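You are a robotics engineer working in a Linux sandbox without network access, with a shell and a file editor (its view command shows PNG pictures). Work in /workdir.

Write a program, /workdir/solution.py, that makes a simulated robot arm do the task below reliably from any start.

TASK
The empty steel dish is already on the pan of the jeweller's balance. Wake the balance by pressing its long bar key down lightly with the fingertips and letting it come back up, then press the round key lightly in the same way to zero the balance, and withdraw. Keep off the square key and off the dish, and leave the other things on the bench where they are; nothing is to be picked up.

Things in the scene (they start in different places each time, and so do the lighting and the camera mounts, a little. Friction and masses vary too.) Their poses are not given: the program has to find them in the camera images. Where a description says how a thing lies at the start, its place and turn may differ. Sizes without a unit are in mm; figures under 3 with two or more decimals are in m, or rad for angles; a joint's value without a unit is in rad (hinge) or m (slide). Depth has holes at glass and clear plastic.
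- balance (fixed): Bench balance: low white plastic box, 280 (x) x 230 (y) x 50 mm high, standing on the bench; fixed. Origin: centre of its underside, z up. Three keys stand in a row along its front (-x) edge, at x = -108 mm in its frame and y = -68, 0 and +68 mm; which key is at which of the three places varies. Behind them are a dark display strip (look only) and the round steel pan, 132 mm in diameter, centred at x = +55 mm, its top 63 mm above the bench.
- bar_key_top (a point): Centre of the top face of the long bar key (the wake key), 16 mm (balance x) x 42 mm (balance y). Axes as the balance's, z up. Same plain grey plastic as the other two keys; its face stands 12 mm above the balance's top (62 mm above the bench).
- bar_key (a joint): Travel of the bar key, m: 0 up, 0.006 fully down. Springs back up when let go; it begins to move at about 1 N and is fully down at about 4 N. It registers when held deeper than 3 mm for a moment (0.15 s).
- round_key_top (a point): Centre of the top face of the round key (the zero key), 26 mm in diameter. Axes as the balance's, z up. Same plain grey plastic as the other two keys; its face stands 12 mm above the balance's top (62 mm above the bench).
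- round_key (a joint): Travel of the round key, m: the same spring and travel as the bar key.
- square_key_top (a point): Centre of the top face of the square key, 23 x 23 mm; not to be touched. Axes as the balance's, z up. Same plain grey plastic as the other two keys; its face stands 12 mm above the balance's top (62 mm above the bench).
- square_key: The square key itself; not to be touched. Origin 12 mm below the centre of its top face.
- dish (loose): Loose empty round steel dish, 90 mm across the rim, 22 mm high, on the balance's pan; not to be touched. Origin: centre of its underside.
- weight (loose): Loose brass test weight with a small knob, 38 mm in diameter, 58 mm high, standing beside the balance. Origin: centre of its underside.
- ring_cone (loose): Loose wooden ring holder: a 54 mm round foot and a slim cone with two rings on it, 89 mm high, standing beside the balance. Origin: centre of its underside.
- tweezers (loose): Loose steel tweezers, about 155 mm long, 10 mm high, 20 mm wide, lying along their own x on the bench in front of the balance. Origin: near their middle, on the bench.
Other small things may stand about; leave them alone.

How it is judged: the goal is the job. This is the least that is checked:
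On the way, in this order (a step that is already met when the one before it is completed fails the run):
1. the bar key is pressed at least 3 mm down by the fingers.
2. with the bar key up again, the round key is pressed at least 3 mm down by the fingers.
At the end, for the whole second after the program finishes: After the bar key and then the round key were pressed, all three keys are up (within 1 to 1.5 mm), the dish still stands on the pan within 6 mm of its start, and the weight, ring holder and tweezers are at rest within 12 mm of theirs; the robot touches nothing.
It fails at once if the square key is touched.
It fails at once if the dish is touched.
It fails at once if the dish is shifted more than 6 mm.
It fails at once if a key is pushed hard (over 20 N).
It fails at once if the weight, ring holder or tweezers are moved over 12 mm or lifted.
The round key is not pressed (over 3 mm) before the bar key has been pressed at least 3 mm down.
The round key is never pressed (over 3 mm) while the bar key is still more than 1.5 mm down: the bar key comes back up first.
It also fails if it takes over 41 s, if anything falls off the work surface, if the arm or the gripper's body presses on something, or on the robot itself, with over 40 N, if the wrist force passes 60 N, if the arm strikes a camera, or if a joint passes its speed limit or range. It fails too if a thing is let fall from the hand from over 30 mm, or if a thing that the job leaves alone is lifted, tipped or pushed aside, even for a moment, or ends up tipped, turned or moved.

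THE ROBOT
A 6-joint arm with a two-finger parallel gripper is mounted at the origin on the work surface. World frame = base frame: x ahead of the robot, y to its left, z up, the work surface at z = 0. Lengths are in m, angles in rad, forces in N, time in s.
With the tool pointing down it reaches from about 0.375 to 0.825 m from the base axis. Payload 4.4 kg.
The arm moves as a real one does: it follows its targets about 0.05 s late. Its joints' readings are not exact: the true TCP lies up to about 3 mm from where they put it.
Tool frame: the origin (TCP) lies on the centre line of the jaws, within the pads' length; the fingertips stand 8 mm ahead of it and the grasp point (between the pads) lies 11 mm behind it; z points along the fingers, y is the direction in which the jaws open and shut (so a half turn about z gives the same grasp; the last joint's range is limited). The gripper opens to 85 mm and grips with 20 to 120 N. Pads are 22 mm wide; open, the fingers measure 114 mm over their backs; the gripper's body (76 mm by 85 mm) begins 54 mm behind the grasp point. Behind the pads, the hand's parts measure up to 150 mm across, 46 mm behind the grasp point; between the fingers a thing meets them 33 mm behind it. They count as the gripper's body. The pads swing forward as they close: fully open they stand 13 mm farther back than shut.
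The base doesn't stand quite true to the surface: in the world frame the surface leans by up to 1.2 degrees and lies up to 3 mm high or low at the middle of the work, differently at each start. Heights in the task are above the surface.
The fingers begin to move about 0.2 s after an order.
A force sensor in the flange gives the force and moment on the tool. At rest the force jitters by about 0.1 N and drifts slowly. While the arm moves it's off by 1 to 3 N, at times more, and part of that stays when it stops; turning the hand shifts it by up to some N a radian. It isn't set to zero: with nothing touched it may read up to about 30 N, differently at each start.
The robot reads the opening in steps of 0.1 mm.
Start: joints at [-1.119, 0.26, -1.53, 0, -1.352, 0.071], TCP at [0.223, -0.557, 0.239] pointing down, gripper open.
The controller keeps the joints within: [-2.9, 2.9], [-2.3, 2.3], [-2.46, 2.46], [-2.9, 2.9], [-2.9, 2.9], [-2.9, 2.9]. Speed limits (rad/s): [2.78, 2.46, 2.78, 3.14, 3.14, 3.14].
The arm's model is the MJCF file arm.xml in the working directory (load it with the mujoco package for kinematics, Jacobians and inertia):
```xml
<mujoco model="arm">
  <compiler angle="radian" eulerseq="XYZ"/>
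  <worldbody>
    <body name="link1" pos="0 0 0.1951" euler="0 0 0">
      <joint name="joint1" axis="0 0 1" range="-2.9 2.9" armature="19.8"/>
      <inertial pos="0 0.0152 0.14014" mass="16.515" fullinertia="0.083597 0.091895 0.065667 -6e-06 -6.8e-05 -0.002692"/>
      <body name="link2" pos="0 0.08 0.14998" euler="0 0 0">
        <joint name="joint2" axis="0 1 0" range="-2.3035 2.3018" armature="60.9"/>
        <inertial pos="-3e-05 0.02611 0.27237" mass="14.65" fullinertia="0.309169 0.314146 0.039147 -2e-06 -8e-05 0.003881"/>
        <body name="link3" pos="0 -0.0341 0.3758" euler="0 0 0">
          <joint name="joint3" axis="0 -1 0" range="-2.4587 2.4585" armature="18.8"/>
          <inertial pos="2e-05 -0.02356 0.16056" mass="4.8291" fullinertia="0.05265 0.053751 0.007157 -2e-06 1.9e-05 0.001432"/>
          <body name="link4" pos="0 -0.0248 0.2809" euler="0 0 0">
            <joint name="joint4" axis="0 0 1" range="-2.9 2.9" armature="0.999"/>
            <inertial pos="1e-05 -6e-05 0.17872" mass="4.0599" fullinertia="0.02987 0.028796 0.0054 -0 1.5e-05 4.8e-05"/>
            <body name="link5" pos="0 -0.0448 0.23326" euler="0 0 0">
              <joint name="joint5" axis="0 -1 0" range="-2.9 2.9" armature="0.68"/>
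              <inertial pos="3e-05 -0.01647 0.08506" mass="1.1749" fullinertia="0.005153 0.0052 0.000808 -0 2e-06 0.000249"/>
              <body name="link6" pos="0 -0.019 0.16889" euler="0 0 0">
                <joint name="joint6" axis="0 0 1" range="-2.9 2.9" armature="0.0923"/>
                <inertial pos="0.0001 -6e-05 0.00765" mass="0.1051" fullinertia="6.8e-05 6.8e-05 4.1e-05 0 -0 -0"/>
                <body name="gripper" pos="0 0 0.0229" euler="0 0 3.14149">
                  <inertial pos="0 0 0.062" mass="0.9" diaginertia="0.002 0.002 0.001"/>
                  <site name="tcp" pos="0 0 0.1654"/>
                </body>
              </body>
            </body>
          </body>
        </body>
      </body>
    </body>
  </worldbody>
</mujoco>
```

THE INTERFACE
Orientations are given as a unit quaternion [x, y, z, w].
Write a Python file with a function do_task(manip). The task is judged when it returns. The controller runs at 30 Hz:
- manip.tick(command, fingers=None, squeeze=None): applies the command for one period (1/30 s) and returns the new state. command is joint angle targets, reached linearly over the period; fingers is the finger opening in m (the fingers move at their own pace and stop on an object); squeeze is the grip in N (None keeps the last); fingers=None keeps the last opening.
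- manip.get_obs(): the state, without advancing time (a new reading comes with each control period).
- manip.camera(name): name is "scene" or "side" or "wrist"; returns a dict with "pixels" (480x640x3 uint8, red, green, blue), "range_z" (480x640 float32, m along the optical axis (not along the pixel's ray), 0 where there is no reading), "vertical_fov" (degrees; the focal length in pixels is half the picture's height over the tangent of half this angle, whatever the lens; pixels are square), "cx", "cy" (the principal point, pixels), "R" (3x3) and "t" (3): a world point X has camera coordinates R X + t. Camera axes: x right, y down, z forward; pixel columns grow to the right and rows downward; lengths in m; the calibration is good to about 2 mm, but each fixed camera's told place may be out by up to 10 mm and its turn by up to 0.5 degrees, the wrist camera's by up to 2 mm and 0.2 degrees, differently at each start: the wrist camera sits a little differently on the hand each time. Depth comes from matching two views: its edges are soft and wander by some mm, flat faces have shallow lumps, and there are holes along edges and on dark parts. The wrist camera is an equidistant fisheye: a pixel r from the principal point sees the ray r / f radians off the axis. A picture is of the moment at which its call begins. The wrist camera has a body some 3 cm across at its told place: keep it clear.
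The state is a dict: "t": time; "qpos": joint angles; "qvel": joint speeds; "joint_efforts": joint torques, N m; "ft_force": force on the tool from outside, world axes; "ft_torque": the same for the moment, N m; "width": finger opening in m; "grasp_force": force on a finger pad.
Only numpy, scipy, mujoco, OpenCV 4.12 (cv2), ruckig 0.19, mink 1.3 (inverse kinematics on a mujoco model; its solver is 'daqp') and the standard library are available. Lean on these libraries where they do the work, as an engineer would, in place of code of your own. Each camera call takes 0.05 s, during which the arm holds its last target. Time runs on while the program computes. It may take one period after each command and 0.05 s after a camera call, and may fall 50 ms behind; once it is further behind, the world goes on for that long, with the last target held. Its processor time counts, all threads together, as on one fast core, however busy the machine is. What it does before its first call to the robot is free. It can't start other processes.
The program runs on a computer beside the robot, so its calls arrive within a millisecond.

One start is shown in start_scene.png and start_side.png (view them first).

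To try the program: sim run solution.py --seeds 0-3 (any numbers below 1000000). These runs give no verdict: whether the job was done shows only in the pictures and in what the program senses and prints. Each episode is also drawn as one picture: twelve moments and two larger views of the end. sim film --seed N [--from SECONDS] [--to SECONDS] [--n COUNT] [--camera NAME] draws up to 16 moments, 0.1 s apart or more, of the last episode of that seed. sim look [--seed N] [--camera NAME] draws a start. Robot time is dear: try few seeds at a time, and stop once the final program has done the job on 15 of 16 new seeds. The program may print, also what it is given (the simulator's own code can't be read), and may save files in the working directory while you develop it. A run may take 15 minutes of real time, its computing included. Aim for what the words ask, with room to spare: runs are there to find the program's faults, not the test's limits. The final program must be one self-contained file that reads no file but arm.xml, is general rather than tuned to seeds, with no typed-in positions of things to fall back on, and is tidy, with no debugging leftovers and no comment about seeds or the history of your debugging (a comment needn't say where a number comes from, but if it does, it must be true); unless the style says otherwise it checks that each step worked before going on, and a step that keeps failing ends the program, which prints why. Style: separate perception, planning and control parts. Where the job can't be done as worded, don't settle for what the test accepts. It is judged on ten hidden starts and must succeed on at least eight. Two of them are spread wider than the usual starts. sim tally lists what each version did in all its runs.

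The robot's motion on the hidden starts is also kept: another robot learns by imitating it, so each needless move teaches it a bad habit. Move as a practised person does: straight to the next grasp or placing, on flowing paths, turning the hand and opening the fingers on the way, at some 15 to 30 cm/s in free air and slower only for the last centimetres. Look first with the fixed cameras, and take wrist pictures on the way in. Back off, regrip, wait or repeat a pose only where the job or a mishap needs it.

View /workdir/start_scene.png

View /workdir/start_side.png

```bash
cd /workdir; ls -la; cat arm.xml; sim --help; sim run --help; sim look --help; sim film --help; python -V; nproc
```

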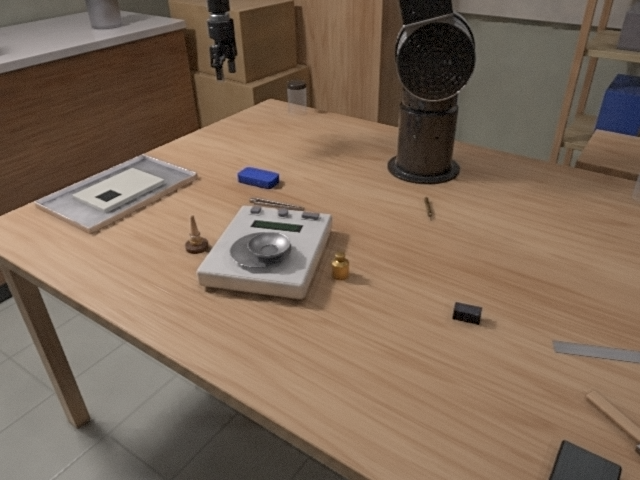

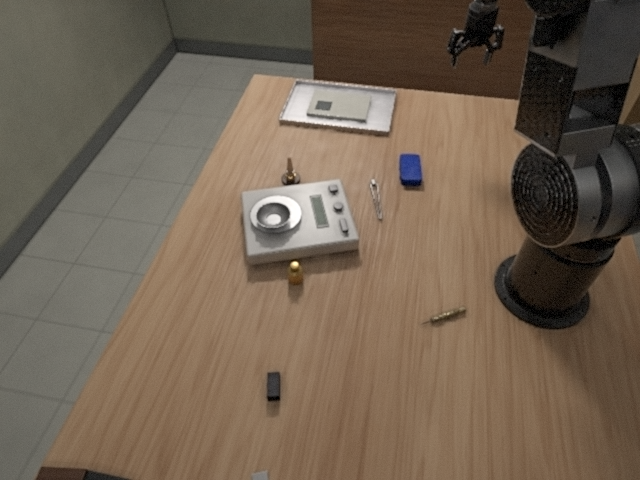

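```text
total 820
drwxr-xr-x  3 agent agent   4096 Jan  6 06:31 .
drwxr-xr-x 23 root  root    4096 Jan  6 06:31 ..
-rw-r--r--  1 agent agent   2074 Jan  1  1970 arm.xml
drwxr-xr-x  2 agent agent   4096 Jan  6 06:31 pics
-rw-r--r--  1 agent agent 413968 Jan  1  1970 start_scene.png
-rw-r--r--  1 agent agent 405147 Jan  1  1970 start_side.png
<mujoco model="arm">
  <compiler angle="radian" eulerseq="XYZ"/>
  <worldbody>
    <body name="link1" pos="0 0 0.1951" euler="0 0 0">
      <joint name="joint1" axis="0 0 1" range="-2.9 2.9" armature="19.8"/>
      <inertial pos="0 0.0152 0.14014" mass="16.515" fullinertia="0.083597 0.091895 0.065667 -6e-06 -6.8e-05 -0.002692"/>
      <body name="link2" pos="0 0.08 0.14998" euler="0 0 0">
        <joint name="joint2" axis="0 1 0" range="-2.3035 2.3018" armature="60.9"/>
        <inertial pos="-3e-05 0.02611 0.27237" mass="14.65" fullinertia="0.309169 0.314146 0.039147 -2e-06 -8e-05 0.003881"/>
        <body name="link3" pos="0 -0.0341 0.3758" euler="0 0 0">
          <joint name="joint3" axis="0 -1 0" range="-2.4587 2.4585" armature="18.8"/>
          <inertial pos="2e-05 -0.02356 0.16056" mass="4.8291" fullinertia="0.05265 0.053751 0.007157 -2e-06 1.9e-05 0.001432"/>
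          <body name="link4" pos="0 -0.0248 0.2809" euler="0 0 0">
            <joint name="joint4" axis="0 0 1" range="-2.9 2.9" armature="0.999"/>
            <inertial pos="1e-05 -6e-05 0.17872" mass="4.0599" fullinertia="0.02987 0.028796 0.0054 -0 1.5e-05 4.8e-05"/>
            <body name="link5" pos="0 -0.0448 0.23326" euler="0 0 0">
              <joint name="joint5" axis="0 -1 0" range="-2.9 2.9" armature="0.68"/>
              <inertial pos="3e-05 -0.01647 0.08506" mass="1.1749" fullinertia="0.005153 0.0052 0.000808 -0 2e-06 0.000249"/>
              <body name="link6" pos="0 -0.019 0.16889" euler="0 0 0">
                <joint name="joint6" axis="0 0 1" range="-2.9 2.9" armature="0.0923"/>
                <inertial pos="0.0001 -6e-05 0.00765" mass="0.1051" fullinertia="6.8e-05 6.8e-05 4.1e-05 0 -0 -0"/>
                <body name="gripper" pos="0 0 0.0229" euler="0 0 3.14149">
                  <inertial pos="0 0 0.062" mass="0.9" diaginertia="0.002 0.002 0.001"/>
                  <site name="tcp" pos="0 0 0.1654"/>
                </body>
              </body>
            </body>
          </body>
        </body>
      </body>
    </body>
  </worldbody>
</mujoco>usage: sim [-h] {run,look,film,tally} ...

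positional arguments:
  {run,look,film,tally}

options:
  -h, --help            show this help message and exit
usage: sim run [-h] [--seeds SEEDS] [--film] program

positional arguments:
  program

options:
  -h, --help     show this help message and exit
  --seeds SEEDS
  --film
usage: sim look [-h] [--seed SEED] [--camera CAMERA]

options:
  -h, --help       show this help message and exit
  --seed SEED
  --camera CAMERA
usage: sim film [-h] [--seed SEED] [--from START] [--to STOP] [--n N]
                [--camera CAMERA]

options:
  -h, --help       show this help message and exit
  --seed SEED
  --from START
  --to STOP
  --n N
  --camera CAMERA
Python 3.13.15
4
```

```bash
cd /workdir; mkdir -p data; cat > grab.py <<'E'
import numpy as np, pickle, os, time
def do_task(manip):
    o=manip.get_obs(); print(o)
    d={n:manip.camera(n) for n in ("scene","side","wrist")}
    for n in d: print(n,{k:v for k,v in d[n].items() if k not in("pixels","range_z")})
    d['obs']=o
    i=len(os.listdir('/workdir/data'))
    pickle.dump(d,open(f'/workdir/data/s{i}_{int(time.time()*1000)%100000}.pkl','wb'))
E
sim run grab.py --seeds 0-3; ls data pics; sim look --seed 1 --camera wrist
```

```text
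seed 0: ran (1.45 s)
  peaks (forces smoothed over 0.04 s; joint_speed as a share of its limit): {'wrist_N': 0.02, 'joint_speed': 0.0}
  printed:
    {'t': 0.0, 'qpos': array([-1.11880005e+00,  2.60497570e-01, -1.53044128e+00,  8.01720082e-05,
           -1.35170252e+00,  7.12886277e-02]), 'qvel': array([ 2.27799550e-04, -2.28486052e-04, -7.95599863e-04, -2.38610066e-04,
           -3.85108918e-04, -4.03094192e-05]), 'joint_efforts': array([-4.20081552e-01, -7.15800238e+01,  3.61048440e+01, -1.33973804e+00,
            3.53615262e-02,  2.53765383e-03]), 'ft_force': array([  5.6106288 ,  10.63342316, -17.80140149]), 'ft_torque': array([ 0.34845679, -0.02326896,  0.09730536]), 'grasp_force': 0.0, 'width': 0.085375}
    scene {'vertical_fov': 49.424217587408634, 'cx': 326.87567722031775, 'cy': 233.69055033214545, 'R': array([[-0.5763255 ,  0.8169542 ,  0.02085075],
           [ 0.43129548,  0.32573369, -0.8413571 ],
           [-0.69414201, -0.47590271, -0.54007729]]), 't': array([ 0.28196979, -0.1619996 ,  1.59179018])}
    side {'vertical_fov': 53.476651011039806, 'cx': 322.953386123003, 'cy': 240.01475109285352, 'R': array([[-0.97493472, -0.22199953,  0.0147817 ],
           [-0.17615074,  0.72958485, -0.6608153 ],
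           [ 0.13591619, -0.64685559, -0.75040298]]), 't': array([0.49831085, 0.13958041, 1.11351526])}
    wrist {'vertical_fov': 59.700820588471025, 'cx': 321.99273194364736, 'cy': 238.96772545936486, 'R': array([[-9.27915783e-01, -3.72789552e-01,  4.99528876e-04],
           [-3.56645053e-01,  8.88118757e-01,  2.89912709e-01],
           [-1.08520070e-01,  2.68836424e-01, -9.57052962e-01]]), 't': array([-0.00540071,  0.53458604,  0.55232022])}
seed 1: ran (1.45 s)
  peaks (forces smoothed over 0.04 s; joint_speed as a share of its limit): {'wrist_N': 0.03, 'joint_speed': 0.0}
  printed:
    {'t': 0.0, 'qpos': array([-1.11880709e+00,  2.60504532e-01, -1.53044786e+00,  7.10919592e-05,
           -1.35170020e+00,  7.13025374e-02]), 'qvel': array([-6.77064828e-05,  1.07377706e-04, -4.35054535e-04, -2.61791465e-05,
            2.37006038e-04,  6.92621919e-04]), 'joint_efforts': array([ 7.73504782e-01, -7.19108026e+01,  3.60599825e+01, -1.27307191e+00,
            2.92080754e-02,  5.91707044e-03]), 'ft_force': array([  1.54199479, -10.24424699,  -4.59322163]), 'ft_torque': array([0.03749034, 0.00732338, 0.01618596]), 'grasp_force': 0.0, 'width': 0.085375}
    scene {'vertical_fov': 49.424217587408634, 'cx': 326.87567722031775, 'cy': 233.69055033214545, 'R': array([[-0.55714172,  0.83024527,  0.01690823],
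           [ 0.41663179,  0.29708074, -0.85916295],
           [-0.71833909, -0.47163102, -0.51142265]]), 't': array([ 0.27060809, -0.17237764,  1.5729225 ])}
    side {'vertical_fov': 53.476651011039806, 'cx': 322.953386123003, 'cy': 240.01475109285352, 'R': array([[-0.9827251 , -0.18502391,  0.00418623],
           [-0.14098235,  0.73376824, -0.66461127],
           [ 0.11989725, -0.65372037, -0.74717758]]), 't': array([0.50296281, 0.11460378, 1.13998755])}
    wrist {'vertical_fov': 59.700820588471025, 'cx': 321.99273194364736, 'cy': 238.96772545936486, 'R': array([[-9.27920102e-01, -3.72778797e-01,  5.03398270e-04],
           [-3.56633693e-01,  8.88123243e-01,  2.89912943e-01],
           [-1.08520478e-01,  2.68836518e-01, -9.57052889e-01]]), 't': array([-0.00540414,  0.53458686,  0.55231879])}
seed 2: ran (1.45 s)
  peaks (forces smoothed over 0.04 s; joint_speed as a share of its limit): {'wrist_N': 0.03, 'joint_speed': 0.0}
  printed:
    {'t': 0.0, 'qpos': array([-1.11878482e+00,  2.60502074e-01, -1.53044558e+00,  8.05664085e-05,
           -1.35170667e+00,  7.13071102e-02]), 'qvel': array([-1.35768935e-04, -2.84753433e-04,  8.76520720e-04,  5.57325567e-05,
           -9.77818427e-04, -5.38749396e-04]), 'joint_efforts': array([-6.99390569e-01, -7.15241226e+01,  4.68140395e+01, -1.35532581e+00,
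            4.13473896e-02, -4.60109823e-03]), 'ft_force': array([ -0.4208351 ,  -3.81564507, -15.30518231]), 'ft_torque': array([ 0.09442937, -0.22679435,  0.05584061]), 'grasp_force': 0.0, 'width': 0.085375}
    scene {'vertical_fov': 49.424217587408634, 'cx': 326.87567722031775, 'cy': 233.69055033214545, 'R': array([[-0.57435803,  0.8185547 , -0.00900278],
           [ 0.44364208,  0.30201157, -0.84378357],
           [-0.68796407, -0.48862788, -0.53660809]]), 't': array([ 0.30219575, -0.18603379,  1.59386525])}
    side {'vertical_fov': 53.476651011039806, 'cx': 322.953386123003, 'cy': 240.01475109285352, 'R': array([[-0.97402111, -0.22633472, -0.00744802],
           [-0.16580998,  0.7351847 , -0.65727506],
           [ 0.15423984, -0.63896483, -0.75361397]]), 't': array([0.51936136, 0.13822397, 1.14317792])}
    wrist {'vertical_fov': 59.700820588471025, 'cx': 321.99273194364736, 'cy': 238.96772545936486, 'R': array([[-9.27914923e-01, -3.72791693e-01,  4.98612269e-04],
           [-3.56647339e-01,  8.88117810e-01,  2.89912799e-01],
           [-1.08519910e-01,  2.68836584e-01, -9.57052935e-01]]), 't': array([-0.00540493,  0.5345872 ,  0.55231988])}
seed 3: ran (1.45 s)
  peaks (forces smoothed over 0.04 s; joint_speed as a share of its limit): {'wrist_N': 0.02, 'joint_speed': 0.0}
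  printed:
    {'t': 0.0, 'qpos': array([-1.11878628e+00,  2.60509194e-01, -1.53044806e+00,  8.18496633e-05,
           -1.35169095e+00,  7.12999503e-02]), 'qvel': array([-3.06318037e-04,  3.89032286e-04,  5.63178575e-05,  3.38435568e-04,
           -1.14556467e-04, -3.55603470e-04]), 'joint_efforts': array([-1.06495389e+00, -5.65566369e+01,  3.59422943e+01, -1.37962977e+00,
           -3.78488901e-03, -8.97029054e-04]), 'ft_force': array([5.05159461, 0.06049103, 0.62958125]), 'ft_torque': array([-0.01465451, -0.06367637,  0.04927664]), 'grasp_force': 0.0, 'width': 0.085375}
    scene {'vertical_fov': 49.424217587408634, 'cx': 326.87567722031775, 'cy': 233.69055033214545, 'R': array([[-0.57223013,  0.8199559 , -0.01500024],
           [ 0.45489017,  0.30213298, -0.83772943],
           [-0.68236912, -0.48619748, -0.54587947]]), 't': array([ 0.303884  , -0.19063933,  1.58430563])}
    side {'vertical_fov': 53.476651011039806, 'cx': 322.953386123003, 'cy': 240.01475109285352, 'R': array([[-0.97718589, -0.21195142, -0.01357697],
           [-0.14338667,  0.70553034, -0.69402248],
           [ 0.15667801, -0.67624222, -0.7198253 ]]), 't': array([0.48661681, 0.14049862, 1.12046029])}
    wrist {'vertical_fov': 59.700820588471025, 'cx': 321.99273194364736, 'cy': 238.96772545936486, 'R': array([[-9.27913666e-01, -3.72794825e-01,  4.97063834e-04],
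           [-3.56650486e-01,  8.88115778e-01,  2.89915154e-01],
           [-1.08520319e-01,  2.68838955e-01, -9.57052222e-01]]), 't': array([-0.00540031,  0.53458769,  0.55231772])}
4 run
data:
s0_30956.pkl
s1_30973.pkl
s2_31105.pkl
s3_31730.pkl

pics:
picture: /workdir/pics/look_1.png
```

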